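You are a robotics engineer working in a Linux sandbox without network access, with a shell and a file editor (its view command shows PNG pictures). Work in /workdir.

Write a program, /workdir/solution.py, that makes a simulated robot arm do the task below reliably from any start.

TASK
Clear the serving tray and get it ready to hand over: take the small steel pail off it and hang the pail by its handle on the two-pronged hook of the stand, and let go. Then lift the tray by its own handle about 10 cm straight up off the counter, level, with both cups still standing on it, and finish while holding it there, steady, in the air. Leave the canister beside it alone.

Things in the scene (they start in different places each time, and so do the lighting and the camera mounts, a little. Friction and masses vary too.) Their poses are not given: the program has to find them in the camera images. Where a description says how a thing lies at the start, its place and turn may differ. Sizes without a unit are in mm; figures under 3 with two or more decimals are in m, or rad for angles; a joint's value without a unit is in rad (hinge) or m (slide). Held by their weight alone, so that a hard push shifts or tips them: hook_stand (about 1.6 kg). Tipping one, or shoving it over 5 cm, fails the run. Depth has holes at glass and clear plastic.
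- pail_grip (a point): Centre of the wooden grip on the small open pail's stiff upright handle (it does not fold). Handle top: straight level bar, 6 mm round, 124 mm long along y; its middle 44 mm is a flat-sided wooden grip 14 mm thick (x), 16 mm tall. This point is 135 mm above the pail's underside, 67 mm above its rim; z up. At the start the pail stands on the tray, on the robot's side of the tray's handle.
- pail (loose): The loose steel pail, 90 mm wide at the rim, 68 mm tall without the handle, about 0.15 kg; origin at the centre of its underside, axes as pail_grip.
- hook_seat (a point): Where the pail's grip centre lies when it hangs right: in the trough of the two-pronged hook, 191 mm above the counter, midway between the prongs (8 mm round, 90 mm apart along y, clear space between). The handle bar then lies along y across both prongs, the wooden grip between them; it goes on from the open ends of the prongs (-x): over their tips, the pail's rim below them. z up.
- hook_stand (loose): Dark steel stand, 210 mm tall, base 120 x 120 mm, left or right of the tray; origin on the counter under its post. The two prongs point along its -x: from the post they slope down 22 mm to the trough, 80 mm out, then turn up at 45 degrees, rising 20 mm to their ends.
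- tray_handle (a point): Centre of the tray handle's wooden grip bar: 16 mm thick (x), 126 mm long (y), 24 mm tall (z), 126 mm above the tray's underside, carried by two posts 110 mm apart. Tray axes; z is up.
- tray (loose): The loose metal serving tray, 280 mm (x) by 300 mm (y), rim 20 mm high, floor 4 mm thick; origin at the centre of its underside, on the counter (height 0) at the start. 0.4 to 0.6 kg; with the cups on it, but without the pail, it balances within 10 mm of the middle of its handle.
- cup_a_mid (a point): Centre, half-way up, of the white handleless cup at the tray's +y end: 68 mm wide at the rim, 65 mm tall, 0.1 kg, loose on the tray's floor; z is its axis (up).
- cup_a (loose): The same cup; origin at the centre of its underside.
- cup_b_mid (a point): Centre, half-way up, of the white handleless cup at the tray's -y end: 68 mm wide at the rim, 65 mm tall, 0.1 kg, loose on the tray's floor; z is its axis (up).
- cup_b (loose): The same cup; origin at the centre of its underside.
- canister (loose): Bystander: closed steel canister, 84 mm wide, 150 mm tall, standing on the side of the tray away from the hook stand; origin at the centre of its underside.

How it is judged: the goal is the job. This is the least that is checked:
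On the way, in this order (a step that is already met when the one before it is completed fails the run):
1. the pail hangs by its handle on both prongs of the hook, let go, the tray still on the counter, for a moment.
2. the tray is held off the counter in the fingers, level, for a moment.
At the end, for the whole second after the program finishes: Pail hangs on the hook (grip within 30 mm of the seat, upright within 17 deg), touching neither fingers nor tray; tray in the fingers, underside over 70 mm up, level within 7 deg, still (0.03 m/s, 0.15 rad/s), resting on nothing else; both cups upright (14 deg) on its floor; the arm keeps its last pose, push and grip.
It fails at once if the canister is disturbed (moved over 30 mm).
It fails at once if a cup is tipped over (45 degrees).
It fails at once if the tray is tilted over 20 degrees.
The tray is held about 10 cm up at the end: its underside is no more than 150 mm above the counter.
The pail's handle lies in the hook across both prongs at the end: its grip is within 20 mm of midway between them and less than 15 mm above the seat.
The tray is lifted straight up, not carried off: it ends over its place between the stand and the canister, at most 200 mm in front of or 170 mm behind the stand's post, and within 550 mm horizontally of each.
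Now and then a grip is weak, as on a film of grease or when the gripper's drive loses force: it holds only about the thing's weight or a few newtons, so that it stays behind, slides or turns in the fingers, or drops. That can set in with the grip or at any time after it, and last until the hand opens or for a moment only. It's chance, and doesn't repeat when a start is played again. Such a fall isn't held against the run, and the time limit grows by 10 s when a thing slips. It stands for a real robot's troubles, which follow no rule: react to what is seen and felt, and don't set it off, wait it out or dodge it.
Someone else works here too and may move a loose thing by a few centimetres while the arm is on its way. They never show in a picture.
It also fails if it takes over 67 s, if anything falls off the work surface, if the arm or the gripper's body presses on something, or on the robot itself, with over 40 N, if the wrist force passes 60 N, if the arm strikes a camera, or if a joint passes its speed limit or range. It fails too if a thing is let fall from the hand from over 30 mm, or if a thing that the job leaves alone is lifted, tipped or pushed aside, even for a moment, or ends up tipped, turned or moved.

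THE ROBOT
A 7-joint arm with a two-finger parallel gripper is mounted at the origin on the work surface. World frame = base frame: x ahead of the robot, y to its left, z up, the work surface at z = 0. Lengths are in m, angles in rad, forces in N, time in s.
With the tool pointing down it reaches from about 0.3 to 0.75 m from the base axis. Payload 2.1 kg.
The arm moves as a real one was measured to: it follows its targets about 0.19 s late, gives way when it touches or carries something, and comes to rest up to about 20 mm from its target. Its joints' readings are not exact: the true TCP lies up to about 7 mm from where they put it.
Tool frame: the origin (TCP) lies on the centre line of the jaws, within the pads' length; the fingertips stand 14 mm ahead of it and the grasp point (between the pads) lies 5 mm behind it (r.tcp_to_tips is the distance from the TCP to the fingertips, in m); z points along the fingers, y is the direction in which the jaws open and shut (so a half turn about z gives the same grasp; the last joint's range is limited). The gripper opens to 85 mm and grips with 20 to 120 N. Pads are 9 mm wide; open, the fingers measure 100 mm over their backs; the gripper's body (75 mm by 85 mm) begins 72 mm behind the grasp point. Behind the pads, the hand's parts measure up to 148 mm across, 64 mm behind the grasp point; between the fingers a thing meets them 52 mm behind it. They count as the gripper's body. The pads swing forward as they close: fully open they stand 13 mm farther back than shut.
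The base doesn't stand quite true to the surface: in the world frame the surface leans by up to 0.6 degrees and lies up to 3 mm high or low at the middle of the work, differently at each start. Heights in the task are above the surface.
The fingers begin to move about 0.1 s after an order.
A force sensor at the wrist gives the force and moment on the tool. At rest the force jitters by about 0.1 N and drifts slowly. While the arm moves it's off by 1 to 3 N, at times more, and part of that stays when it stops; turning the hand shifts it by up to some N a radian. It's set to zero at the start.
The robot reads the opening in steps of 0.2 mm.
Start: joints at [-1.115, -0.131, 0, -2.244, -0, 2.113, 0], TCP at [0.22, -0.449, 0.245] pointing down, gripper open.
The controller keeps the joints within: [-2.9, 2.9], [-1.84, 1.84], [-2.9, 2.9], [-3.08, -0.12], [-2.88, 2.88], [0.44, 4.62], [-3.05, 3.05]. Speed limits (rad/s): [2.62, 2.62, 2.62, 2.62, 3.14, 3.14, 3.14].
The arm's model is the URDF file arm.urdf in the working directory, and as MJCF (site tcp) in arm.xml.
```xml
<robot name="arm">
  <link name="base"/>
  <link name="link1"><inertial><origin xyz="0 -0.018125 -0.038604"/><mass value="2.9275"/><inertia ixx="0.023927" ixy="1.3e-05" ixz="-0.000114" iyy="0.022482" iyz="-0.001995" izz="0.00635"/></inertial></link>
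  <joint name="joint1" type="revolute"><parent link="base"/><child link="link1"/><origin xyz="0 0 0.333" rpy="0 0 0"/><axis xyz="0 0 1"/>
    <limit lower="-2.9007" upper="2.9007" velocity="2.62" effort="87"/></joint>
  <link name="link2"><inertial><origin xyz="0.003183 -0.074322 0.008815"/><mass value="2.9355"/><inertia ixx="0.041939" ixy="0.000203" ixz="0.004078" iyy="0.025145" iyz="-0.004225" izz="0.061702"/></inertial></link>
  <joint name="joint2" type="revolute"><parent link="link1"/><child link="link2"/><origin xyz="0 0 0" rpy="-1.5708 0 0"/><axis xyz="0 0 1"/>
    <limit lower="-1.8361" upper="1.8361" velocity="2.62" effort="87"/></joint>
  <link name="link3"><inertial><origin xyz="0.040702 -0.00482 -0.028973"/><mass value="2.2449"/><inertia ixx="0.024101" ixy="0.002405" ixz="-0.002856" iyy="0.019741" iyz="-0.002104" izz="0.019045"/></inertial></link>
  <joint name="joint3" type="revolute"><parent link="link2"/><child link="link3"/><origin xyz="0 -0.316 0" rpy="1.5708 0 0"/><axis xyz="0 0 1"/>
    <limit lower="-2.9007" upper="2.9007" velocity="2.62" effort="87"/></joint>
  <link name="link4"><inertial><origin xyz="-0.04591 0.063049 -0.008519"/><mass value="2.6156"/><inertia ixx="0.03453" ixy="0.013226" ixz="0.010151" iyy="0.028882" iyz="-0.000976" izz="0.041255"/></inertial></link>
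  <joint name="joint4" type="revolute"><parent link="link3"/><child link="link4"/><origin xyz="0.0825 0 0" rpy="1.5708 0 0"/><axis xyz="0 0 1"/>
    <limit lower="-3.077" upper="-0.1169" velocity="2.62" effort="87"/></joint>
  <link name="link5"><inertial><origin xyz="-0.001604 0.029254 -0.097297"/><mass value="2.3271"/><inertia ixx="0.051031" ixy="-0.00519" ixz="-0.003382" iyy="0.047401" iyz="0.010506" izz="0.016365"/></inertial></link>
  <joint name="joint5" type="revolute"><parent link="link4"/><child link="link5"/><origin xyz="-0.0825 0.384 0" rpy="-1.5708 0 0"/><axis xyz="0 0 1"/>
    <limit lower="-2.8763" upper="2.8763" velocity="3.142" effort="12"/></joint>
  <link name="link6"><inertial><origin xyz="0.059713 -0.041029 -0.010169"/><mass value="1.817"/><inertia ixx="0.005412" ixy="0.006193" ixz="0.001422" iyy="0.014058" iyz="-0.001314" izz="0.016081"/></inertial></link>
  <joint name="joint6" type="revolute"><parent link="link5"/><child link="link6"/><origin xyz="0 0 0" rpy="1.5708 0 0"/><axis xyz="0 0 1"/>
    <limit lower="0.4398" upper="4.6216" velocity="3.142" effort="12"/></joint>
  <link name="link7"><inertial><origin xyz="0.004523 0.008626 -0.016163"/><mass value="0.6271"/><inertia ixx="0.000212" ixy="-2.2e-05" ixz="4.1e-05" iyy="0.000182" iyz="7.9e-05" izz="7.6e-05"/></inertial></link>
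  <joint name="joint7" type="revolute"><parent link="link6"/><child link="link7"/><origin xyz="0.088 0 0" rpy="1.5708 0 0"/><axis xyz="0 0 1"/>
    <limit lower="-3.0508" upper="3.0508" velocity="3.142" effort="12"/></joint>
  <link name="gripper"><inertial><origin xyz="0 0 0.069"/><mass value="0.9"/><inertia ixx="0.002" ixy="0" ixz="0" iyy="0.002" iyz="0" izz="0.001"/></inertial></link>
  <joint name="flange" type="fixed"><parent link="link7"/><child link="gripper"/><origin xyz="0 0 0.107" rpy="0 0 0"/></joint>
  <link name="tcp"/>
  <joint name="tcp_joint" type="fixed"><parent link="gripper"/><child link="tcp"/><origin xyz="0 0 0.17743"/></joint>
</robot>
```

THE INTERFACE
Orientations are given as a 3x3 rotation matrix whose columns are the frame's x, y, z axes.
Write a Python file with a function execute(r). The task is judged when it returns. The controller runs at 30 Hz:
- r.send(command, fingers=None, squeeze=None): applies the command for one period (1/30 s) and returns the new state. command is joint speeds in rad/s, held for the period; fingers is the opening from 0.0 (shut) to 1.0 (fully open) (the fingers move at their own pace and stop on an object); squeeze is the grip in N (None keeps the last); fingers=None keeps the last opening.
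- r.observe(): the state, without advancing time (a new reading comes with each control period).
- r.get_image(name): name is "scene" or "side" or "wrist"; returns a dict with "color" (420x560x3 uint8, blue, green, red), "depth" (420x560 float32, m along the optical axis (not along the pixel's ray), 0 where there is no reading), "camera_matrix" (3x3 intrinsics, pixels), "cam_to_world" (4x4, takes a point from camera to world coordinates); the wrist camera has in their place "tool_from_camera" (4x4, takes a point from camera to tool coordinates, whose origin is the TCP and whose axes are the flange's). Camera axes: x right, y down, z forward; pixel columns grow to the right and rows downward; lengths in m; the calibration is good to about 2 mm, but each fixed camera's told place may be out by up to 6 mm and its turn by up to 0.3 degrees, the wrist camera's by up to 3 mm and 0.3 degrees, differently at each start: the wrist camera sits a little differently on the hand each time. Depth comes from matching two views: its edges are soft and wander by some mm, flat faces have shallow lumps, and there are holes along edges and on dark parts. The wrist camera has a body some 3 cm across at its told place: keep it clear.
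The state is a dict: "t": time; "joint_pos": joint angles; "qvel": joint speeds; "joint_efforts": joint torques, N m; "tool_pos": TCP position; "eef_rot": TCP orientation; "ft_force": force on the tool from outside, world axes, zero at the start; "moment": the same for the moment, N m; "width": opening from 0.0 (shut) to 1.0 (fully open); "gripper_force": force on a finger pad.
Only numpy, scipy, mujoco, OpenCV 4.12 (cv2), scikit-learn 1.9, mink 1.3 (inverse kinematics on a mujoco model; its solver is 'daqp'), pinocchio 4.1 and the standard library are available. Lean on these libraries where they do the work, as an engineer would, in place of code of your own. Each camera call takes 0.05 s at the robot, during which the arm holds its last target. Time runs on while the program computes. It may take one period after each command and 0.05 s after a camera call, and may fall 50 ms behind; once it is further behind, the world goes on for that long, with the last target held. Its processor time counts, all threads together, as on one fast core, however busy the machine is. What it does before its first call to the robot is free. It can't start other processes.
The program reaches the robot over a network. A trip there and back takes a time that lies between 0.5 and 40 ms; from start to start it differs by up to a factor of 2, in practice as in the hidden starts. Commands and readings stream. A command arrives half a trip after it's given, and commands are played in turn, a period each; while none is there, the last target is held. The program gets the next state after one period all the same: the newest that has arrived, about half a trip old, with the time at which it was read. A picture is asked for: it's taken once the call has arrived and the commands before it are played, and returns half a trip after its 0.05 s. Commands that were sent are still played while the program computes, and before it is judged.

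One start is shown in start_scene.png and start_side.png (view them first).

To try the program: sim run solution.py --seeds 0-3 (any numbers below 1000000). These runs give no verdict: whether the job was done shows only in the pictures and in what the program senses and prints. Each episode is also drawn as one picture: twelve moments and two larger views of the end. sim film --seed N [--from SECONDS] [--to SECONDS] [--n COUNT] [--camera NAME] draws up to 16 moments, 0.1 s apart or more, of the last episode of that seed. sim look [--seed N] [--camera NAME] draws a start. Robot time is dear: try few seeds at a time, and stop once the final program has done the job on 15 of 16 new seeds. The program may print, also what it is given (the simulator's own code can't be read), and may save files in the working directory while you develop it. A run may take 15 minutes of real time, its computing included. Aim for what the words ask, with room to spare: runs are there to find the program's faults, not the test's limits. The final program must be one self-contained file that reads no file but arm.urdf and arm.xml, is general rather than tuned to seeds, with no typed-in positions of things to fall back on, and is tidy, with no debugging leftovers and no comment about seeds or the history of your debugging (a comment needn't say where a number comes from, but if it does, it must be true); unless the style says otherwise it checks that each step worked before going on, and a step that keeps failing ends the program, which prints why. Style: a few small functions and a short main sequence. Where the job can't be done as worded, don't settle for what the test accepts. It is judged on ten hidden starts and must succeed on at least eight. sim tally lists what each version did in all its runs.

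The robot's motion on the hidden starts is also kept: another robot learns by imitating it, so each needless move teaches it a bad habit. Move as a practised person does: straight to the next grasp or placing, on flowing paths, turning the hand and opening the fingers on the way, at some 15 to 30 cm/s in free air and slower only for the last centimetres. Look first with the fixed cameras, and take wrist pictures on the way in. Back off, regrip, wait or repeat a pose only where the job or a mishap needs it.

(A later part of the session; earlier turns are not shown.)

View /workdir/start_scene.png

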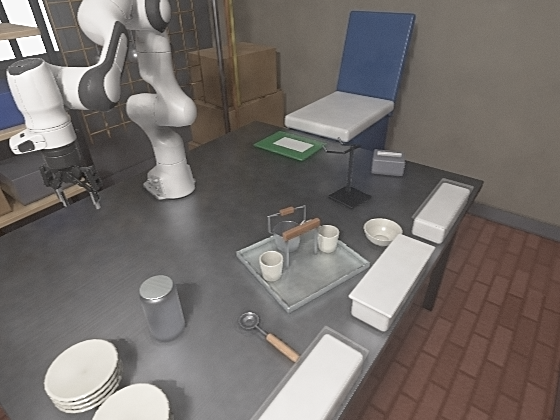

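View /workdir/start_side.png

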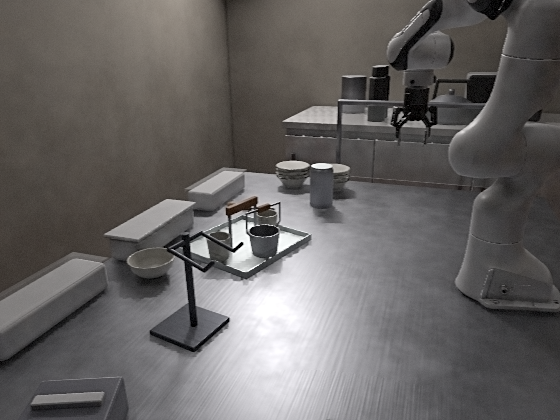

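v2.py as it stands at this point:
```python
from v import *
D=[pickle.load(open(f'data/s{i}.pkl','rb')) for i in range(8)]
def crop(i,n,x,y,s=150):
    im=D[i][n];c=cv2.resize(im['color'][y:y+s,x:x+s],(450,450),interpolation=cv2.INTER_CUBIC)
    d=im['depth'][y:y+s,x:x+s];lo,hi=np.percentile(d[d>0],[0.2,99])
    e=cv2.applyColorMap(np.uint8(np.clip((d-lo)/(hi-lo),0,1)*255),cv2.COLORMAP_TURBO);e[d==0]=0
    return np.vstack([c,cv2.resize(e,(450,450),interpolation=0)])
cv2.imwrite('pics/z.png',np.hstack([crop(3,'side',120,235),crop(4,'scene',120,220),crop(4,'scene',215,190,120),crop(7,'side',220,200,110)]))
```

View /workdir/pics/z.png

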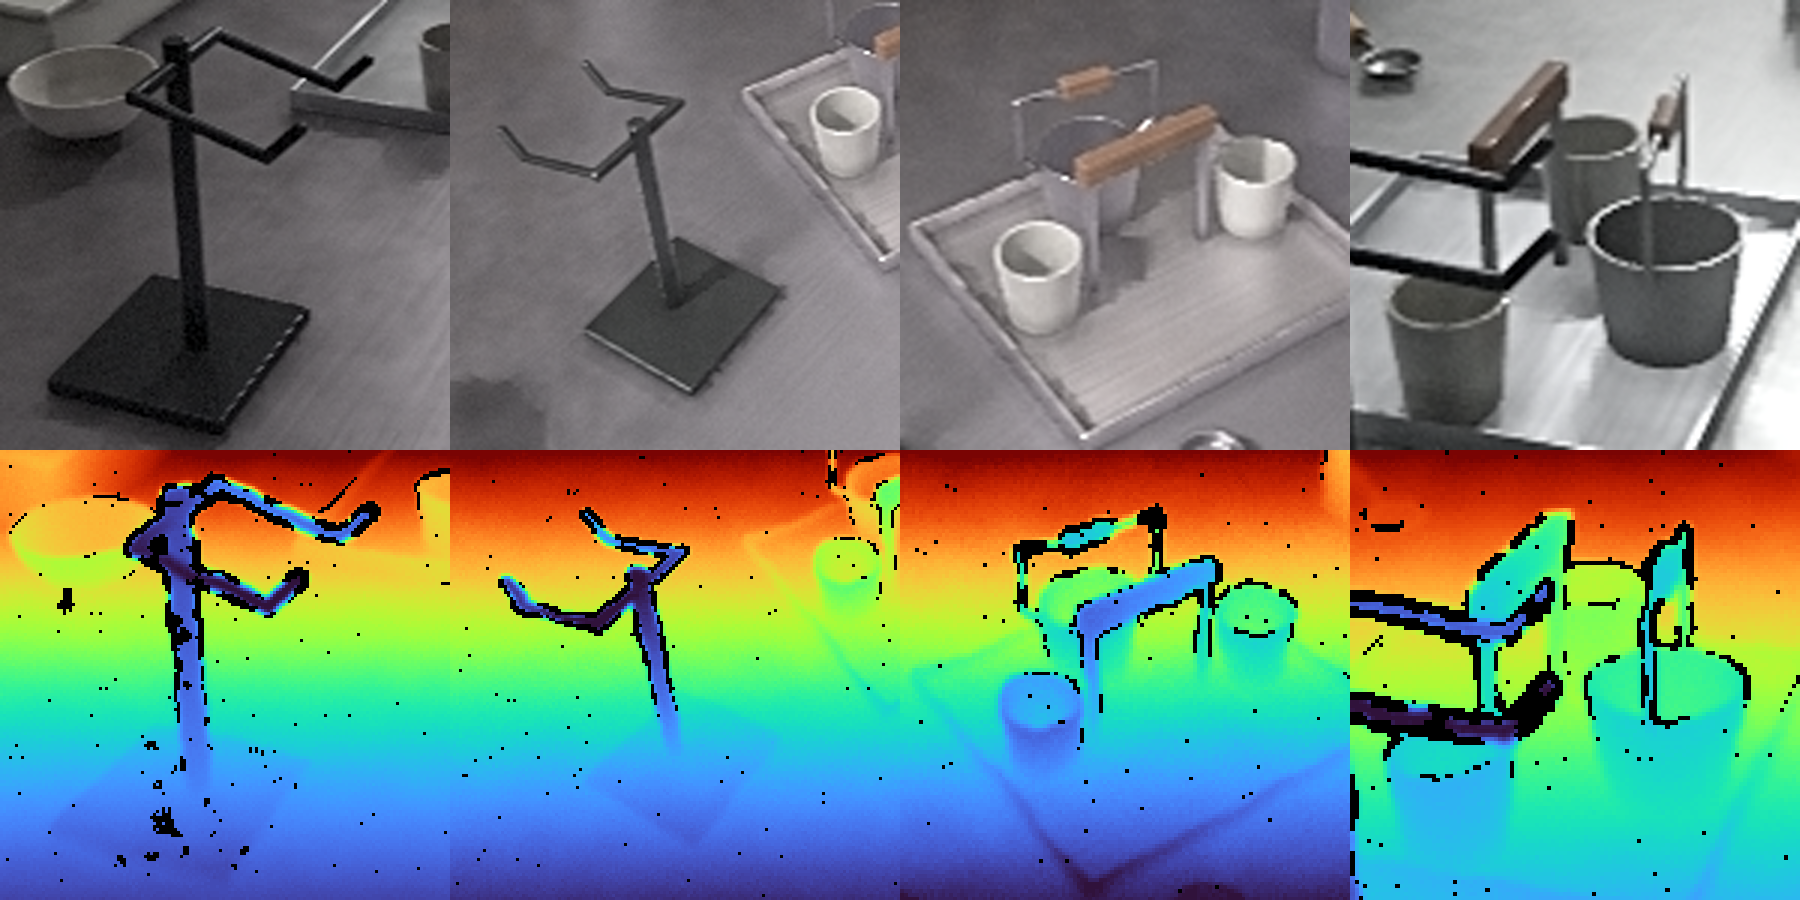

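```bash
cd /workdir; cat > per.py <<'E'
import cv2, numpy as np
from scipy.optimize import least_squares
from scipy.spatial import cKDTree
from scipy.spatial.transform import Rotation

def rot_z(a):
    c,s=np.cos(a),np.sin(a)
    return np.array([[c,-s,0],[s,c,0],[0,0,1]])
def rods(radius,*pts):
    return [(*a,*b,radius) for a,b in zip(pts,pts[1:])]
def ring(r,z): return [(r*np.cos(a),r*np.sin(a),z) for a in np.linspace(0,2*np.pi,13)]
PAIL=np.array(rods(8,(0,-15,0),(0,15,0))+rods(3,(0,-62,-50),(0,-62,0),(0,62,0),(0,62,-50))+rods(2,*ring(45,-69)))/1000
TRAY=np.array(rods(9,(0,-55,4),(0,55,4))+rods(9,(0,-55,-4),(0,55,-4))+rods(5,(0,-55,0),(0,-55,-110))+rods(5,(0,55,0),(0,55,-110))+rods(3,(-138,-148,-109),(138,-148,-109),(138,148,-109),(-138,148,-109),(-138,-148,-109)))/1000
HOOK=np.array(rods(4,(-20,-45,12),(0,-45,-8),(80,-45,14),(80,45,14),(0,45,-8),(-20,45,12))+rods(8,(80,0,12),(80,0,-160)))/1000
def cloud(im,T):
    K=im['camera_matrix'];v,u=np.nonzero(im['depth']);d=im['depth'][v,u]
    P=np.c_[(u-K[0,2])/K[0,0]*d,(v-K[1,2])/K[1,1]*d,d]@T[:3,:3].T+T[:3,3]
    hsv=cv2.cvtColor(im['color'],cv2.COLOR_BGR2HSV)
    return P,cv2.inRange(hsv,(2,70,30),(20,255,255))[v,u]>0
def dist(M,P):
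    a,ab=M[:,:3],M[:,3:6]-M[:,:3];d=P[:,None]-a
    t=np.clip((d*ab).sum(2)/(ab*ab).sum(1),0,1)
    return (np.linalg.norm(d-t[...,None]*ab,axis=2)-M[:,6]).min(1)
def samples(M):
    return np.vstack([np.linspace(m[:3],m[3:6],2+int(np.linalg.norm(m[:3]-m[3:6])/.02))[1:] for m in M])
def search(M,P,anchors,off,yaws):
    A=np.unique(np.round(anchors/.008),axis=0)*.008
    S=samples(M)-off;tree=cKDTree(P)
    c=np.array([np.minimum(tree.query(A[:,None]+S@rot_z(y).T,distance_upper_bound=.02)[0],.02).mean(1) for y in yaws])
    i,j=np.unravel_index(c.argmin(),c.shape)
    return np.r_[A[j]-rot_z(yaws[i])@off,yaws[i]],c.min(),len(A)
def refine(M,P,x):
    for gate in(.012,.006):
        L=(P-x[:3])@rot_z(x[3]);e=M[:,:6].reshape(-1,3)
        Q=P[((L>e.min(0)-.02)&(L<e.max(0)+.02)).all(1)]
        Q=Q[dist(M,(Q-x[:3])@rot_z(x[3]))<gate];Q=Q[::len(Q)//400+1]
        x=least_squares(lambda x:dist(M,(Q-x[:3])@rot_z(x[3])),x,loss='cauchy',f_scale=.002,x_scale=[1,1,1,15],max_nfev=15).x
    return x
def survey(ims):
    C=[cloud(im,im['cam_to_world']) for im in ims]
    P=np.vstack([c[0] for c in C]);W=np.concatenate([c[1] for c in C])
    k=(P[:,0]>.2)&(np.hypot(P[:,0],P[:,1])<.85)&(P[:,2]>-.02)&(P[:,2]<.225);P,W=P[k],W[k]
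    F=P[P[:,2]<.015][::40]
    pl=least_squares(lambda p:F[:,:2]@p[:2]+p[2]-F[:,2],np.zeros(3),loss='cauchy',f_scale=.002).x
    h=P[:,2]-P[:,:2]@pl[:2]-pl[2];k=h>.014;P,W,h=P[k],W[k],h[k]
    def anc(m,z): return P[m]+np.outer(z-h[m],[0,0,1])
    yaws=np.radians(np.arange(-90,90,10));out={}
    for n,M,A,off in(('tray',TRAY,anc(W&(abs(h-.13)<.02),.126),np.zeros(3)),('pail',PAIL,anc(W&(abs(h-.139)<.02),.139),np.zeros(3)),('hook',HOOK,anc(abs(h-.205)<.01,.205),np.array([.08,0,.014]))):
        x,c,na=search(M,P,A,off,yaws);y=refine(M,P,x);out[n]=y
        print(n,x.round(3),y.round(4),round(c,4),na)
    return out,P,pl
if __name__=='__main__':
    import pickle,time
    np.set_printoptions(precision=4,suppress=True)
    acc={'tray':[],'pail':[],'hook':[]}
    for i in range(8):
        d=pickle.load(open(f'data/s{i}.pkl','rb'));t=time.process_time()
        o,P,pl=survey([d['scene'],d['side']]);print(i,time.process_time()-t,pl,(o['pail'][:3]-o['tray'][:3])@rot_z(o['tray'][3]),o['pail'][3]-o['tray'][3])
    w=d['wrist']['depth'];print(w[w>0].min(), w[300:400:10,150:190:4])
E
OMP_NUM_THREADS=1 python3 per.py
```

```text
tray [ 0.672  0.072  0.128 -0.175] [ 0.6714  0.0769  0.1326 -0.1758] 0.0044 85
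pail [0.592 0.104 0.144 0.   ] [ 0.5945  0.1002  0.1364 -0.0637] 0.007 83
hook [0.489 0.338 0.194 0.175] [0.4852 0.3346 0.1865 0.1694] 0.0044 48
0 0.34490606 [ 0.0041 -0.0073  0.0009] [-0.0798  0.0095  0.0038] 0.1121689817994696
tray [0.584 0.04  0.12  0.175] [0.5793 0.043  0.1237 0.1342] 0.0044 88
pail [0.488 0.032 0.136 0.175] [0.4907 0.0299 0.1302 0.1584] 0.0053 83
hook [ 0.56  -0.288  0.186  0.   ] [ 0.5542 -0.2902  0.1846 -0.0208] 0.0044 40
1 0.2948373999999999 [-0.0068 -0.0017  0.0013] [-0.0896 -0.0011  0.0064] 0.02421626959534154
tray [ 0.56   0.     0.128 -0.175] [ 0.5586  0.0014  0.1245 -0.0989] 0.0047 92
pail [ 0.48   0.016  0.136 -0.349] [ 0.4811  0.0158  0.1296 -0.3416] 0.0063 86
hook [ 0.489 -0.258  0.186 -0.175] [ 0.4817 -0.2656  0.1854 -0.067 ] 0.0055 34
2 0.2938444 [ 0.008   0.0057 -0.0062] [-0.0785  0.0066  0.0051] -0.24269625284013338
tray [ 0.528 -0.048  0.12   0.   ] [ 0.5231 -0.0471  0.1247  0.048 ] 0.0042 61
pail [ 0.44  -0.064  0.136  0.   ] [ 0.4352 -0.0504  0.1322 -0.0432] 0.0058 58
hook [0.472 0.432 0.194 0.   ] [0.4727 0.4259 0.1897 0.0801] 0.0034 56
3 0.29816577 [ 0.0081  0.0073 -0.0065] [-0.088   0.001   0.0075] -0.09121721372852236
tray [ 0.592 -0.064  0.128 -0.349] [ 0.5922 -0.0643  0.1301 -0.3048] 0.004 68
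pail [ 0.512 -0.04   0.144 -0.698] [ 0.513  -0.0433  0.1342 -0.6001] 0.0069 68
hook [ 0.481 -0.398  0.194  0.175] [ 0.4829 -0.3983  0.194   0.0894] 0.0042 42
4 0.30754221000000004 [-0.0023 -0.0096  0.0039] [-0.0819 -0.0037  0.004 ] -0.29534568237116926
tray [ 0.528 -0.008  0.128 -0.175] [ 0.5283 -0.0095  0.1232 -0.1128] 0.0047 78
pail [ 0.44  -0.008  0.136 -0.175] [ 0.4397 -0.0016  0.1292 -0.2514] 0.0064 71
hook [ 0.509  0.395  0.194 -0.349] [ 0.5034  0.3945  0.1899 -0.3141] 0.0038 58
5 0.28077185999999976 [ 0.0004  0.0078 -0.0016] [-0.0889 -0.0021  0.006 ] -0.13853201663024906
tray [ 0.672 -0.048  0.128 -0.175] [ 0.6671 -0.0482  0.1306 -0.1796] 0.0034 91
pail [ 0.584 -0.024  0.144 -0.175] [ 0.5895 -0.0292  0.1389 -0.1163] 0.0074 86
hook [0.365 0.397 0.202 0.349] [0.3638 0.3967 0.1945 0.2493] 0.0036 45
6 0.3343355589999999 [-0.0031  0.0039  0.0072] [-0.0797  0.0049  0.0083] 0.06331094129152046
tray [0.52  0.144 0.128 0.   ] [0.5245 0.1424 0.1281 0.0161] 0.0032 39
pail [0.44  0.144 0.144 0.175] [0.4367 0.1471 0.1347 0.177 ] 0.0069 37
hook [0.443 0.36  0.194 0.524] [0.4418 0.3579 0.1926 0.4544] 0.0036 40
7 0.25919764 [ 0.0044  0.0063 -0.0012] [-0.0877  0.0062  0.0066] 0.16090104229865093
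0.087799385 [[0.1826 0.1645 0.1573 0.1627 0.1631 0.1641 0.1639 0.1688 0.2135 0.443 ]
 [0.1476 0.1482 0.1503 0.1552 0.1567 0.     0.1605 0.1673 0.2202 0.4457]
 [0.1424 0.1447 0.1492 0.1499 0.1495 0.1548 0.1597 0.     0.4483 0.4493]
 [0.1421 0.1446 0.1436 0.1455 0.1494 0.1544 0.     0.4522 0.4534 0.453 ]
 [0.1387 0.1377 0.1413 0.1452 0.1494 0.2549 0.456  0.4541 0.4567 0.4545]
 [0.1328 0.1366 0.1417 0.1454 0.     0.4588 0.4592 0.4587 0.4603 0.4593]
 [0.1323 0.     0.1452 0.4489 0.4619 0.4623 0.4635 0.4625 0.4632 0.4619]
 [0.1324 0.1359 0.     0.4656 0.4654 0.4647 0.4651 0.4659 0.4661 0.4645]
 [0.1327 0.     0.4683 0.469  0.4685 0.4688 0.4706 0.4681 0.4691 0.4683]
 [0.1224 0.     0.4719 0.4734 0.4717 0.471  0.4711 0.4712 0.4702 0.4734]]
```

```bash
cd /workdir; sed '/^if __name__/,$d' per.py > exp1.py; cat >> exp1.py <<'E'
import mujoco,mink,pickle,time
DT=1/30
def execute(r):
    m=mujoco.MjModel.from_xml_path('arm.xml');cfg=mink.Configuration(m)
    task=mink.FrameTask('tcp','site',1.,1.);post=mink.PostureTask(m,[0,0,.05,0,0,0,0])
    s=r.observe();cfg.update(s['joint_pos']);post.set_target(s['joint_pos'])
    ims=[r.get_image('scene'),r.get_image('side')]
    o,_,pl=survey(ims)
    log=[];pics=[]
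    ref=np.r_[s['tool_pos'],np.arctan2(s['eef_rot'][1,0],s['eef_rot'][0,0])]
    def snap():
        a=r.observe();im=r.get_image('wrist');pics.append((im,a,r.observe()))
    def go(g,T,every=0):
        nonlocal ref
        a=ref.copy();n=int(T*30)
        for i in range(1,n+1):
            u=i/n;ref=a+(g-a)*(3*u*u-2*u**3);q0=cfg.q.copy()
            task.set_target(mink.SE3.from_rotation_and_translation(mink.SO3.from_matrix(rot_z(ref[3])@np.diag([1,-1,-1.])),ref[:3]))
            for _ in range(2): cfg.integrate_inplace(mink.solve_ik(cfg,[task,post],DT,'daqp',1e-6),DT)
            s=r.send((cfg.q-q0)/DT,fingers=.55);log.append((ref.copy(),cfg.q.copy(),s))
            if every and i%every==0: snap()
    sg=np.sign(o['hook'][1]-o['tray'][1])*np.pi/2
    p=o['pail']
    go(p+[0,0,.15,sg],3);go(ref,1);snap()
    go(p+[0,0,.08,sg],.7);go(ref,.8);snap()
    go(p+[0.05,0,.08,sg],.7,6);go(p+[-0.05,0,.08,sg],1,6)
    go(p+[0,0,.04,sg],.7);go(ref,.8);snap()
    go(p+[0,0,.07,sg],1.5);go(p+[0,0.03,.07,sg],1.5);go(p+[0.03,0.03,.07,sg],1.5);
    go(o['tray']+[0,0,.08,sg],1);go(ref,.7);snap()
    go(p+[0,0,.14,sg],.7)
    h=o['hook'];go(h+np.r_[rot_z(h[3])@[-.06,0,.06],sg],2);go(ref,.8);snap()
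    pickle.dump((log,pics,o,ims),open('/workdir/data/exp1.pkl','wb'))
E
sim run exp1.py --seeds 3; python3 -c "import matplotlib; print(matplotlib.__version__)"
cat > v3.py <<'E'
from per import *
import pickle
np.set_printoptions(precision=4,suppress=True,linewidth=200)
log,pics,o,ims=pickle.load(open('data/exp1.pkl','rb'))
for ref,q,s in log[::6]: print(round(s['t'],3),(ref[:3]*1e3).round(),((s['tool_pos']-ref[:3])*1e3).round(1),((s['joint_pos']-q)*1e3).round(1),s['ft_force'].round(1))
out=[]
for k,(im,a,b) in enumerate(pics):
    T=np.eye(4);T[:3,:3]=b['eef_rot'];T[:3,3]=b['tool_pos'];P,W=cloud(im,T@im['tool_from_camera'])
    n='hook' if k==len(pics)-1 else 'tray' if k==len(pics)-2 else 'pail'
    print(k,a['t'],b['t'],b['tool_pos']-a['tool_pos'],refine(globals()[n.upper()],P,o[n]))
    if k in(0,4,10,11,12):
        d=im['depth'];e=cv2.applyColorMap(np.uint8(np.clip((d-.1)/.35,0,1)*255),cv2.COLORMAP_TURBO);e[d==0]=0
        out.append(np.hstack([im['color'],e]))
cv2.imwrite('pics/z.png',np.vstack(out))
E
python3 v3.py
```

View /workdir/pics/z.png

```text
seed 3: ran (21.1 s, 0.18 s of it while the program computed)
  peaks (forces smoothed over 0.04 s; joint_speed as a share of its limit): {'wrist_N': 1.41, 'joint_speed': 0.29}; upsets: ['hook_stand was moved 25 mm at 18.6 s']
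  printed:
    tray [ 0.528 -0.048  0.12   0.   ] [ 0.5231 -0.0471  0.1247  0.048 ] 0.0042 61
    pail [ 0.44  -0.064  0.136  0.   ] [ 0.4352 -0.0504  0.1322 -0.0432] 0.0058 58
    hook [0.472 0.432 0.194 0.   ] [0.4727 0.4259 0.1897 0.0801] 0.0034 56
seed 3 drawn, picture: /workdir/pics/film_9_3.png
1 run
0.367 [ 220. -448.  243.] [-0.1 -0.1 -0. ] [-0.3  3.5  0.   4.8  0.  -5.6  0.7] [-0.   0.1  0. ]
0.567 [ 223. -441.  244.] [-3.7 -6.8 -0.7] [-12.8  17.1  -0.   18.    0.   -5.2  32.6] [-0.  -0.1 -0.2]
0.767 [ 232. -426.  245.] [ -9.1 -19.4  -3.7] [-34.6  48.2  -0.   44.3   0.   -3.6  88.3] [-0.6 -0.6 -0.6]
0.967 [ 245. -403.  248.] [-11.1 -30.8  -7.9] [-51.8  81.5  -0.   68.6   0.    0.3 129.8] [-0.5  0.  -0.8]
1.167 [ 260. -373.  251.] [-12.4 -39.1  -8.9] [-67.5  96.8  -0.   78.2   0.    7.6 160.6] [ 0.   0.6 -0.4]
1.367 [ 279. -339.  254.] [-13.2 -44.8  -8.6] [-82.9  98.9  -0.   75.2  -0.   18.5 181.3] [-1.  -0.9  1.8]
1.567 [ 299. -302.  258.] [-13.4 -48.6  -8.9] [-97.   93.5   0.1  63.5   0.   31.5 193.2] [-0.6 -1.4  0.3]
1.767 [ 320. -263.  261.] [-13.8 -49.6  -9.1] [-108.2   81.1    0.5   48.     0.    36.   197.9] [-0.5 -0.6  1.1]
1.967 [ 342. -223.  265.] [-13.9 -48.6  -8.8] [-114.6   62.4    1.    30.1    0.    36.1  197.3] [-0.1 -1.1 -0.3]
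2.167 [ 363. -184.  269.] [-13.7 -46.2  -8.5] [-114.6   40.6    1.3   11.1    0.    34.6  192.7] [-1.4  0.5 -0.4]
2.367 [ 382. -148.  273.] [-12.9 -42.4  -8.4] [-107.8   19.7    1.5   -7.     0.    33.6  184.3] [0.  1.  0.3]
2.567 [ 400. -115.  276.] [-13.4 -36.6 -10.6] [-95.   -1.    1.5 -30.8   0.   38.1 171.5] [-1.7 -0.4 -0.7]
2.767 [415. -88. 279.] [-14.6 -29.5 -11. ] [-77.8 -23.9   1.5 -52.9   0.   41.9 152.7] [-0.6 -0.8 -0.8]
2.967 [426. -67. 281.] [-14.  -22.   -7.6] [-58.  -42.2   1.5 -62.1   0.   40.6 126.5] [-0.4 -0.9 -0.9]
3.167 [433. -54. 282.] [-10.4 -13.8  -6. ] [-36.2 -40.6   1.5 -57.5   0.   39.4  91.8] [-1.1  0.1 -0.5]
3.367 [435. -50. 282.] [-4.8 -4.4 -5.9] [-12.6 -25.6   1.5 -43.6   0.   38.4  49.7] [-1.2 -0.7 -0.5]
3.567 [435. -50. 282.] [-1.7 -0.4 -6. ] [ -2.7 -15.5   1.5 -34.3   0.   37.   27.9] [-1.  -0.5  0.1]
3.767 [435. -50. 282.] [-1.4 -0.4 -5.9] [ -2.6 -14.2   1.5 -32.7   0.   36.1  22.6] [-0.8 -0.8 -0.2]
3.967 [435. -50. 282.] [-1.4 -0.4 -5.9] [ -2.6 -14.2   1.5 -32.5   0.   35.8  21.7] [-1.1 -0.4 -0.3]
4.167 [435. -50. 282.] [-1.4 -0.4 -5.9] [ -2.6 -14.2   1.5 -32.5   0.   35.8  21.6] [-1.1 -0.6 -0. ]
4.45 [435. -50. 282.] [-1.4 -0.4 -5.4] [ -2.6 -14.6   1.5 -31.6   0.   34.6  21.6] [-0.9 -0.7 -0.2]
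4.65 [435. -50. 264.] [-1.5 -0.4 11.9] [ -2.6 -28.6   1.5   1.3   0.  -13.2  21.6] [-1.  -0.5  0.3]
4.85 [435. -50. 235.] [-2.8 -0.3 32. ] [ -2.6 -43.    1.5  45.3   0.  -87.   21.6] [-1.2  0.2 -0.3]
5.05 [435. -50. 214.] [-2.5 -0.3 25.7] [ -2.6 -34.8   1.5  39.    0.  -80.6  21.6] [-0.7 -1.2 -0.6]
5.25 [435. -50. 212.] [-3.4 -0.2  2. ] [ -2.6  -1.1   1.5   8.4   0.  -25.4  21.5] [-0.6 -1.5 -0.9]
5.45 [435. -50. 212.] [-3.2 -0.2 -3.1] [ -2.6   8.4   1.5   4.    0.  -13.8  21.5] [-0.7 -0.6  0.4]
5.65 [435. -50. 212.] [-2.9 -0.3 -3. ] [ -2.6   8.4   1.5   4.    0.  -12.6  21.5] [-0.6 -0.6 -0.1]
5.85 [435. -50. 212.] [-2.9 -0.3 -3. ] [ -2.6   8.4   1.5   4.   -0.  -12.5  21.5] [-0.7 -0.4 -0.3]
6.133 [440. -50. 212.] [-7.6 -0.3 -3. ] [ -3.9  -6.1   1.5 -10.3   0.  -12.7  20.2] [-0.8 -0.6  0. ]
6.417 [458. -50. 212.] [-23.3  -0.4  -2.4] [ -8.  -59.6   1.5 -64.8  -0.   -4.6  15.7] [-1.  -0.4 -0.6]
6.692 [478. -50. 212.] [-27.2  -0.3  -0.5] [ -8.3 -77.6   1.5 -82.8   0.    2.1  11.2] [-1.   0.2 -0.4]
6.975 [485. -50. 212.] [-14.3  -0.7  -1.9] [ -5.9 -36.4   1.5 -44.3   0.    4.2   9.8] [-0.5 -0.2 -0.4]
7.258 [471. -50. 212.] [ 4.8 -1.  -3.8] [-2.3 24.1  1.5 17.2  0.   0.4 12.7] [-0.4 -0.8  0. ]
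7.542 [445. -50. 212.] [24.  -0.2 -6.4] [ 3.9 90.2  1.5 79.9  0.  -3.  18.9] [ 0.1 -0.9 -0.4]
7.825 [416. -50. 212.] [28.1  2.  -7. ] [ 11.8 109.9   0.3  91.7   0.    0.2  26.8] [-1.2 -1.5  0.1]
8.1 [393. -50. 212.] [23.8  3.6 -5.5] [18.  94.2 -2.7 72.5 -0.   8.3 32.5] [-0.6 -0.6 -0. ]
8.383 [385. -50. 212.] [10.6  4.1 -4.8] [16.1 46.3 -3.3 28.1  0.  11.2 30.4] [-1.5 -1.1  0.6]
8.583 [398. -50. 202.] [-6.9  4.4  5.5] [ 11.4 -29.4  -3.2  -8.9   0.  -25.1  25.6] [-1.1 -0.5  0. ]
8.783 [419. -50. 185.] [-25.1   4.1  18.7] [   5.2 -111.1   -3.3  -48.3    0.   -64.7   19.4] [-1.7 -0.3  0.6]
8.983 [434. -50. 173.] [-27.6   2.5  15.3] [   1.1 -115.5   -3.3  -69.4    0.   -42.4   15.3] [ 0.2 -1.3 -0.3]
9.183 [435. -50. 172.] [-14.2   0.8   0.7] [  0.8 -41.3  -3.3 -38.9   0.   -6.5  15. ] [-0.1 -0.9 -0.4]
9.383 [435. -50. 172.] [-8.5  0.1 -4.8] [  0.8  -7.9  -3.3 -19.5   0.   -0.8  15. ] [-0.9 -0.7 -0.6]
9.583 [435. -50. 172.] [-7.  -0.1 -3.9] [  0.8  -6.7  -3.2 -16.    0.   -0.8  15. ] [-0.7 -0.7 -0. ]
9.783 [435. -50. 172.] [-6.8 -0.1 -3.7] [  0.8  -6.7  -3.3 -15.6  -0.   -0.8  15. ] [-1.  -0.6 -0.1]
10.067 [435. -50. 173.] [-6.8 -0.1 -4.4] [  0.8  -5.5  -3.3 -16.4   0.    1.1  15. ] [-0.8 -0.5 -0.2]
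10.267 [435. -50. 176.] [-6.6 -0.2 -7.3] [  0.8   0.   -3.3 -19.3  -0.   10.2  15. ] [-1.  -0.8 -0.2]
10.467 [435. -50. 181.] [ -4.8  -0.4 -10.7] [  0.8   8.5  -3.3 -21.3   0.   24.3  15. ] [-1.3 -0.5 -0.5]
10.667 [435. -50. 187.] [ -1.7  -0.7 -13.8] [  0.8  18.4  -3.2 -21.9   0.   41.1  15. ] [-1.  -0.8 -0.5]
10.867 [435. -50. 193.] [  1.3  -1.1 -16.2] [  0.8  26.9  -3.3 -21.4   0.   54.9  15. ] [-1.  -0.7 -0.7]
11.067 [435. -50. 198.] [  2.1  -1.2 -15.9] [  0.8  27.7  -3.3 -19.9   0.   54.7  15. ] [-0.8 -0.4 -0.5]
11.267 [435. -50. 201.] [  2.3  -1.2 -13.7] [  0.8  23.2  -3.3 -18.    0.   49.2  15. ] [-1.2 -0.6 -0.5]
11.467 [435. -50. 202.] [  2.2  -1.3 -10.8] [  0.7  17.7  -3.3 -15.5   0.   41.9  14.9] [-1.3 -0.4 -0.3]
11.667 [435. -48. 202.] [ 2.1 -3.1 -9.5] [ -3.7  15.8  -3.3 -13.7   0.   38.5  10.6] [-0.9 -0.5 -0.4]
11.867 [435. -44. 202.] [ 2.  -6.6 -9.5] [-11.6  17.1  -3.3 -12.4   0.   38.    1.2] [-0.7 -0.8 -0.6]
12.067 [435. -39. 202.] [ 2.3 -8.7 -9.6] [-16.2  18.7  -3.3 -10.8   0.   37.6 -11.2] [-1.  -0.9 -0.3]
12.267 [435. -33. 202.] [ 2.7 -9.7 -9.6] [-18.6  20.   -3.3  -9.3   0.   37.  -24.8] [-1.3 -0.6  0.2]
12.467 [435. -27. 202.] [ 3.  -9.9 -9.4] [-19.2  20.6  -3.3  -8.1   0.   36.2 -36.2] [-1.1 -0.9 -0.3]
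12.667 [435. -23. 202.] [ 3.3 -8.8 -9.2] [-16.6  20.8  -3.2  -7.4   0.   35.5 -36.5] [-1.  -0.4  0. ]
12.867 [435. -21. 202.] [ 3.6 -6.5 -9. ] [-11.5  20.7  -3.3  -7.    0.   35.1 -31.9] [-1.1 -0.7 -0.1]
13.067 [436. -20. 202.] [ 3.  -4.3 -9. ] [ -6.4  18.5  -3.3  -9.   -0.   34.8 -26.9] [-1.  -0.3 -0.4]
13.267 [439. -20. 202.] [-0.1 -4.  -9. ] [ -6.1   8.9  -3.3 -18.5   0.   34.8 -26.5] [-0.9 -0.6 -0.4]
13.467 [444. -20. 202.] [-4.5 -4.  -8.6] [ -6.6  -6.   -3.3 -32.6   0.   34.8 -26.9] [-0.7 -0.7 -0.2]
13.667 [450. -20. 202.] [-7.8 -4.  -6.1] [ -6.9 -23.6  -3.3 -44.9   0.   35.1 -27.1] [-1.  -0.7 -0.3]
13.867 [456. -20. 202.] [-9.5 -3.9 -3.6] [ -6.8 -36.6  -3.3 -52.9   0.   35.8 -26.9] [-1.4 -1.  -0.2]
14.067 [461. -20. 202.] [-9.2 -3.9 -3.4] [ -6.6 -36.4  -3.3 -52.7   0.   36.5 -26.7] [-1.9 -0.4  0.1]
14.267 [464. -20. 202.] [-7.3 -3.9 -3.9] [ -6.3 -29.1  -3.3 -46.8   0.   37.2 -26.5] [-1.3 -0.3 -0.2]
14.467 [465. -20. 202.] [-4.5 -3.9 -4.3] [ -5.8 -19.6  -3.2 -37.9   0.   37.1 -25.7] [-0.8 -0.6 -0.1]
14.667 [473. -24. 203.] [-10.2  -0.3  -4.7] [  1.2 -36.   -3.3 -56.8   0.   39.1  -6.5] [-1.  -0.6 -0.3]
14.867 [488. -31. 203.] [-19.5   6.4  -4. ] [ 14.  -67.   -3.3 -90.5   0.   44.3  30.2] [-1.8 -1.  -0.2]
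15.067 [505. -39. 204.] [-23.1  12.9  -2.9] [  26.2  -81.4   -3.3 -106.9    0.    49.1   64.3] [-1.5 -1.  -0.3]
15.267 [519. -45. 205.] [-19.7  12.3  -2.8] [ 24.9 -71.1  -3.9 -97.7   0.   50.1  62.4] [-1.4 -1.1 -0.1]
15.467 [523. -47. 205.] [-9.5  6.8 -3.5] [ 16.5 -38.5  -5.2 -61.6   0.   44.3  40.5] [-0.6 -0.7 -0.3]
15.667 [523. -47. 205.] [-2.6  4.  -4.6] [ 12.4 -14.5  -5.3 -35.2   0.   38.7  28.3] [-0.1 -0.5  0.1]
15.867 [523. -47. 205.] [-1.7  3.9 -4.7] [ 12.5 -11.1  -5.3 -31.    0.   36.7  26.9] [-0.7 -0.5 -0.2]
16.067 [523. -47. 205.] [-1.6  3.9 -4.6] [ 12.4 -11.1  -5.3 -30.5   0.   36.1  26.7] [-0.9 -0.6 -0.2]
16.342 [515. -47. 211.] [  6.7   4.2 -11. ] [ 14.5  20.7  -5.3 -10.1   0.   47.4  20. ] [-0.8 -0.6 -0.2]
16.542 [482. -49. 236.] [ 35.6   5.  -34.6] [ 21.7 139.2  -5.3  61.6   0.   84.3  -5.1] [-0.5 -0.8 -0.9]
16.742 [448. -50. 263.] [ 51.8   2.6 -40.7] [ 22.5 202.7  -6.  104.8   0.   91.  -30.4] [ 0.4 -1.5 -1. ]
16.942 [435. -50. 272.] [ 31.8  -0.4 -17.2] [ 14.1 117.3  -7.7  69.6   0.   42.9 -30.7] [-1.8  1.1  0.9]
17.142 [434. -33. 271.] [ 11.3 -16.9   1.8] [-28.8  30.4  -7.8  30.6   0.   10.  -55.4] [-1.5 -0.2 -0.2]
17.342 [432.   6. 269.] [  6.8 -45.5   0.5] [ -96.5   22.9   -7.8   21.5   -0.     5.6 -109.5] [-1.3 -2.3 -0.5]
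17.542 [430.  62. 267.] [  7.5 -62.   -1.2] [-137.1   15.2   -7.    11.9    0.    -2.  -144.2] [-1.6 -1.8 -0.7]
17.742 [427. 127. 264.] [  6.  -70.7   0.9] [-157.1  -22.3   -3.1  -17.     0.   -12.8 -159.2] [ 0.4 -1.5  0.5]
17.942 [423. 197. 260.] [ -1.5 -76.6   2.3] [-157.4  -85.5   -0.1  -75.7   -0.   -15.2 -156.4] [-1.3 -0.6 -0.2]
18.142 [420. 266. 257.] [ -6.4 -78.8   2.7] [-140.3 -133.7    0.9 -131.1    0.    -2.1 -139. ] [-0.6 -2.7 -0.3]
18.342 [417. 329. 254.] [ -7.4 -74.6   3.2] [-113.2 -150.7    1.1 -160.3    0.    12.6 -113.4] [-0.6  1.1  1.1]
18.542 [415. 379. 252.] [ -7.3 -62.9   2.3] [ -81.7 -140.7    1.2 -163.5    0.    26.8  -85.5] [-0.1  0.3  0.3]
18.742 [413. 412. 250.] [ -5.8 -42.9  -0.2] [ -49.1 -106.8    1.2 -137.9    0.    40.9  -58.2] [-1.1  0.6 -1.1]
18.942 [413. 421. 250.] [ -3.8 -16.   -3.6] [-16.  -51.2   1.2 -80.2   0.   45.7 -31.8] [-0.7  0.4  0.7]
19.142 [413. 421. 250.] [-1.2 -2.3 -6. ] [ -2.5 -16.3   1.2 -41.6   0.   43.5 -21.3] [-0.8 -0.2 -0.9]
19.342 [413. 421. 250.] [-0.2 -1.3 -5.2] [ -2.5 -12.4   1.1 -34.5  -0.   39.9 -21.3] [-1. -1. -0.]
19.542 [413. 421. 250.] [-0.  -1.2 -4.7] [ -2.5 -12.4   1.1 -33.   -0.   38.6 -21.3] [-0.7 -0.8 -0.1]
0 4.3333 4.4167 [-0. -0. -0.] [ 0.4366 -0.0595  0.1403 -0.1386]
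1 5.9167 6.0 [0. 0. 0.] [ 0.4365 -0.0581  0.1402 -0.1296]
2 6.2 6.2833 [ 0.0007 -0.0001  0.0002] [ 0.4374 -0.0581  0.1405 -0.1371]
3 6.4833 6.5583 [0.0041 0.0001 0.0007] [ 0.4396 -0.0576  0.1408 -0.1358]
4 6.7583 6.8417 [ 0.0062 -0.0001 -0.0003] [ 0.4412 -0.057   0.1399 -0.1341]
5 7.1417 7.225 [ 0.0001  0.     -0.0004] [ 0.4367 -0.0563  0.1399 -0.125 ]
6 7.425 7.5083 [-0.0037  0.0004 -0.0014] [ 0.4335 -0.0559  0.1391 -0.1234]
7 7.7083 7.7917 [-0.0084  0.0006  0.0001] [ 0.4305 -0.0568  0.1403 -0.13  ]
8 7.9917 8.0667 [-0.0073  0.0004  0.0002] [ 0.4314 -0.0579  0.1405 -0.1292]
9 8.2667 8.35 [-0.005   0.0001  0.0001] [ 0.4325 -0.0587  0.1406 -0.1274]
10 9.85 9.9333 [0. 0. 0.] [ 0.4362 -0.0572  0.1402 -0.1259]
11 16.1333 16.2083 [-0.  0. -0.] [ 0.528  -0.0532  0.1281  0.0118]
12 19.7083 19.7917 [-0. -0.  0.] [ 0.46    0.4452  0.1979 -0.1003]
Traceback (most recent call last):
  File "<string>", line 1, in <module>
    import matplotlib; print(matplotlib.__version__)
    ^^^^^^^^^^^^^^^^^
ModuleNotFoundError: No module named 'matplotlib'
```

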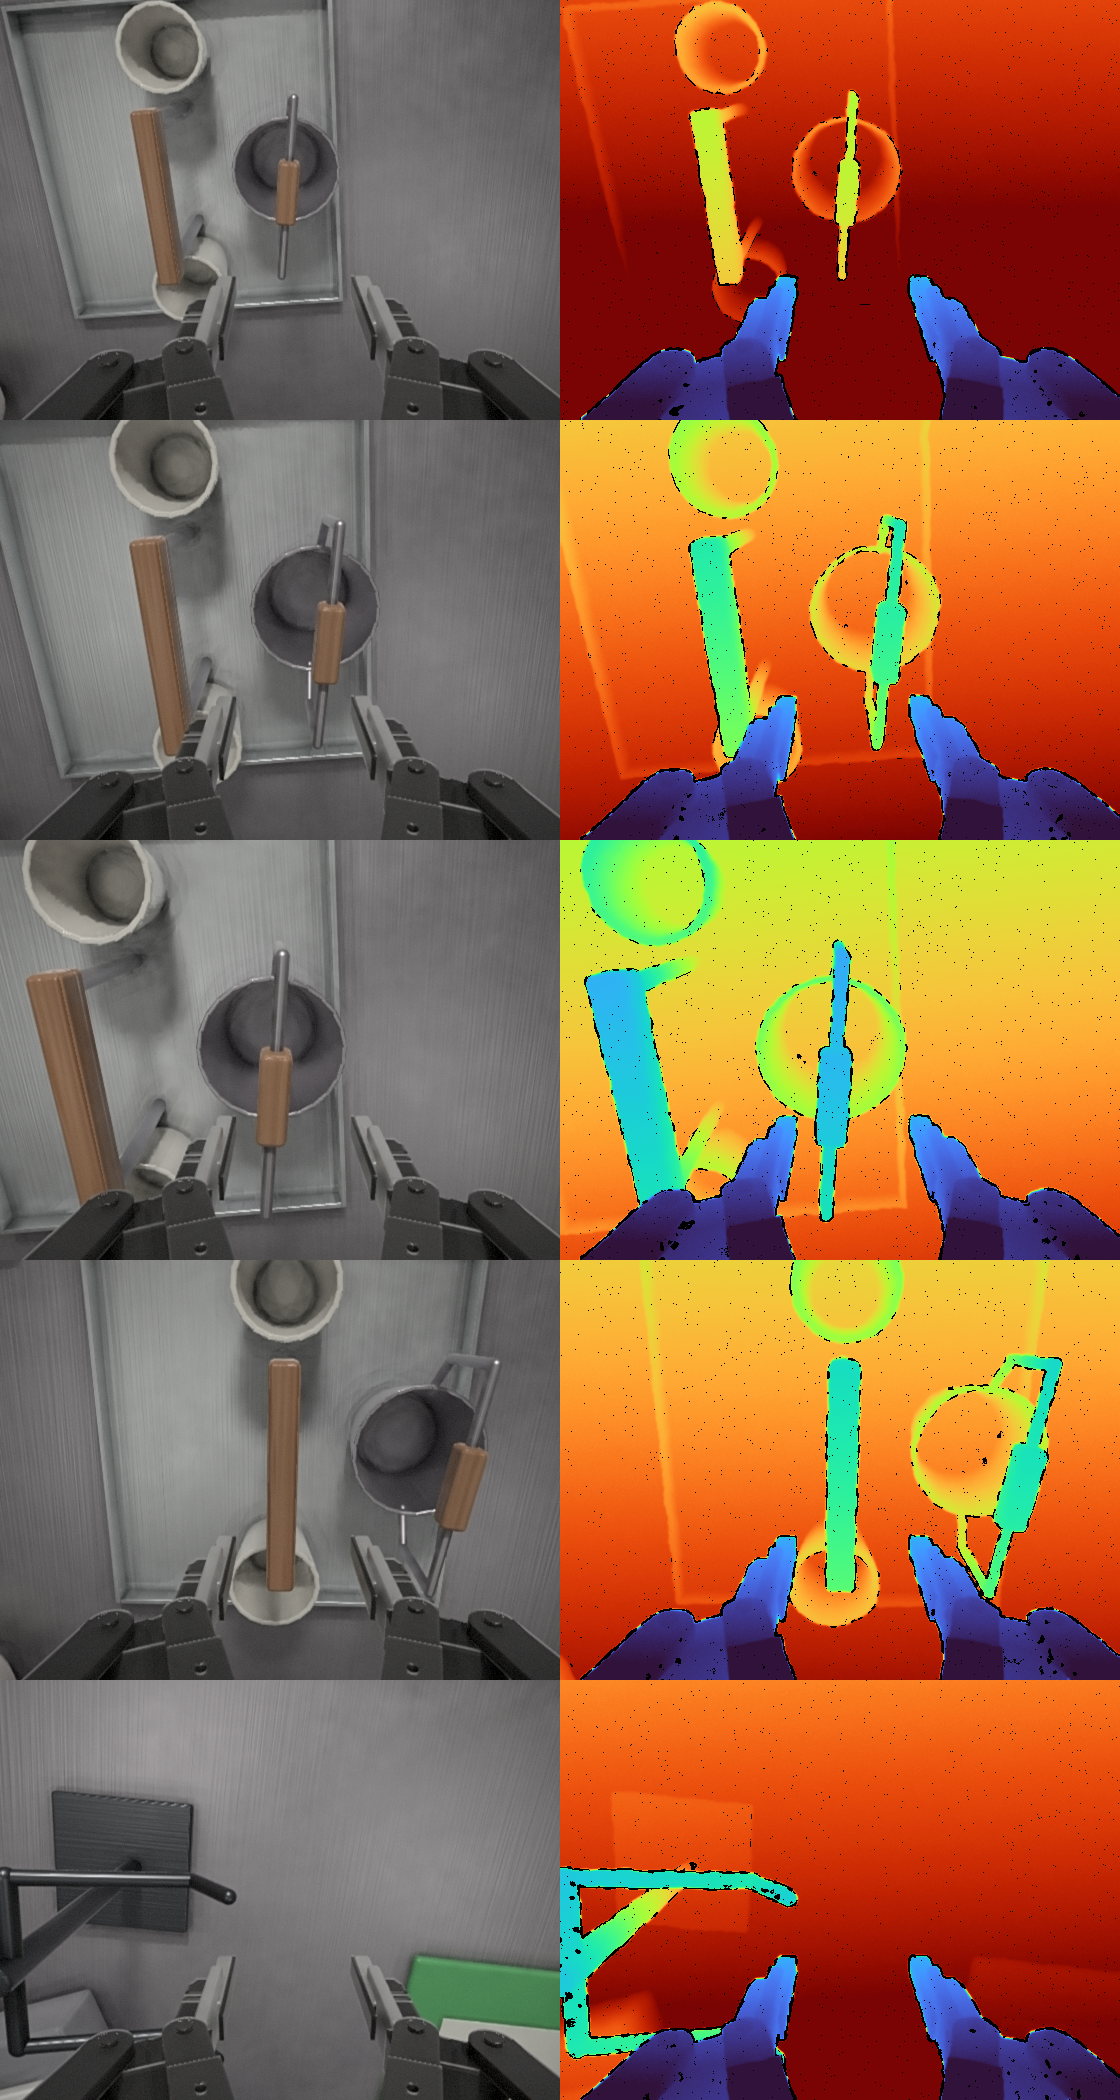

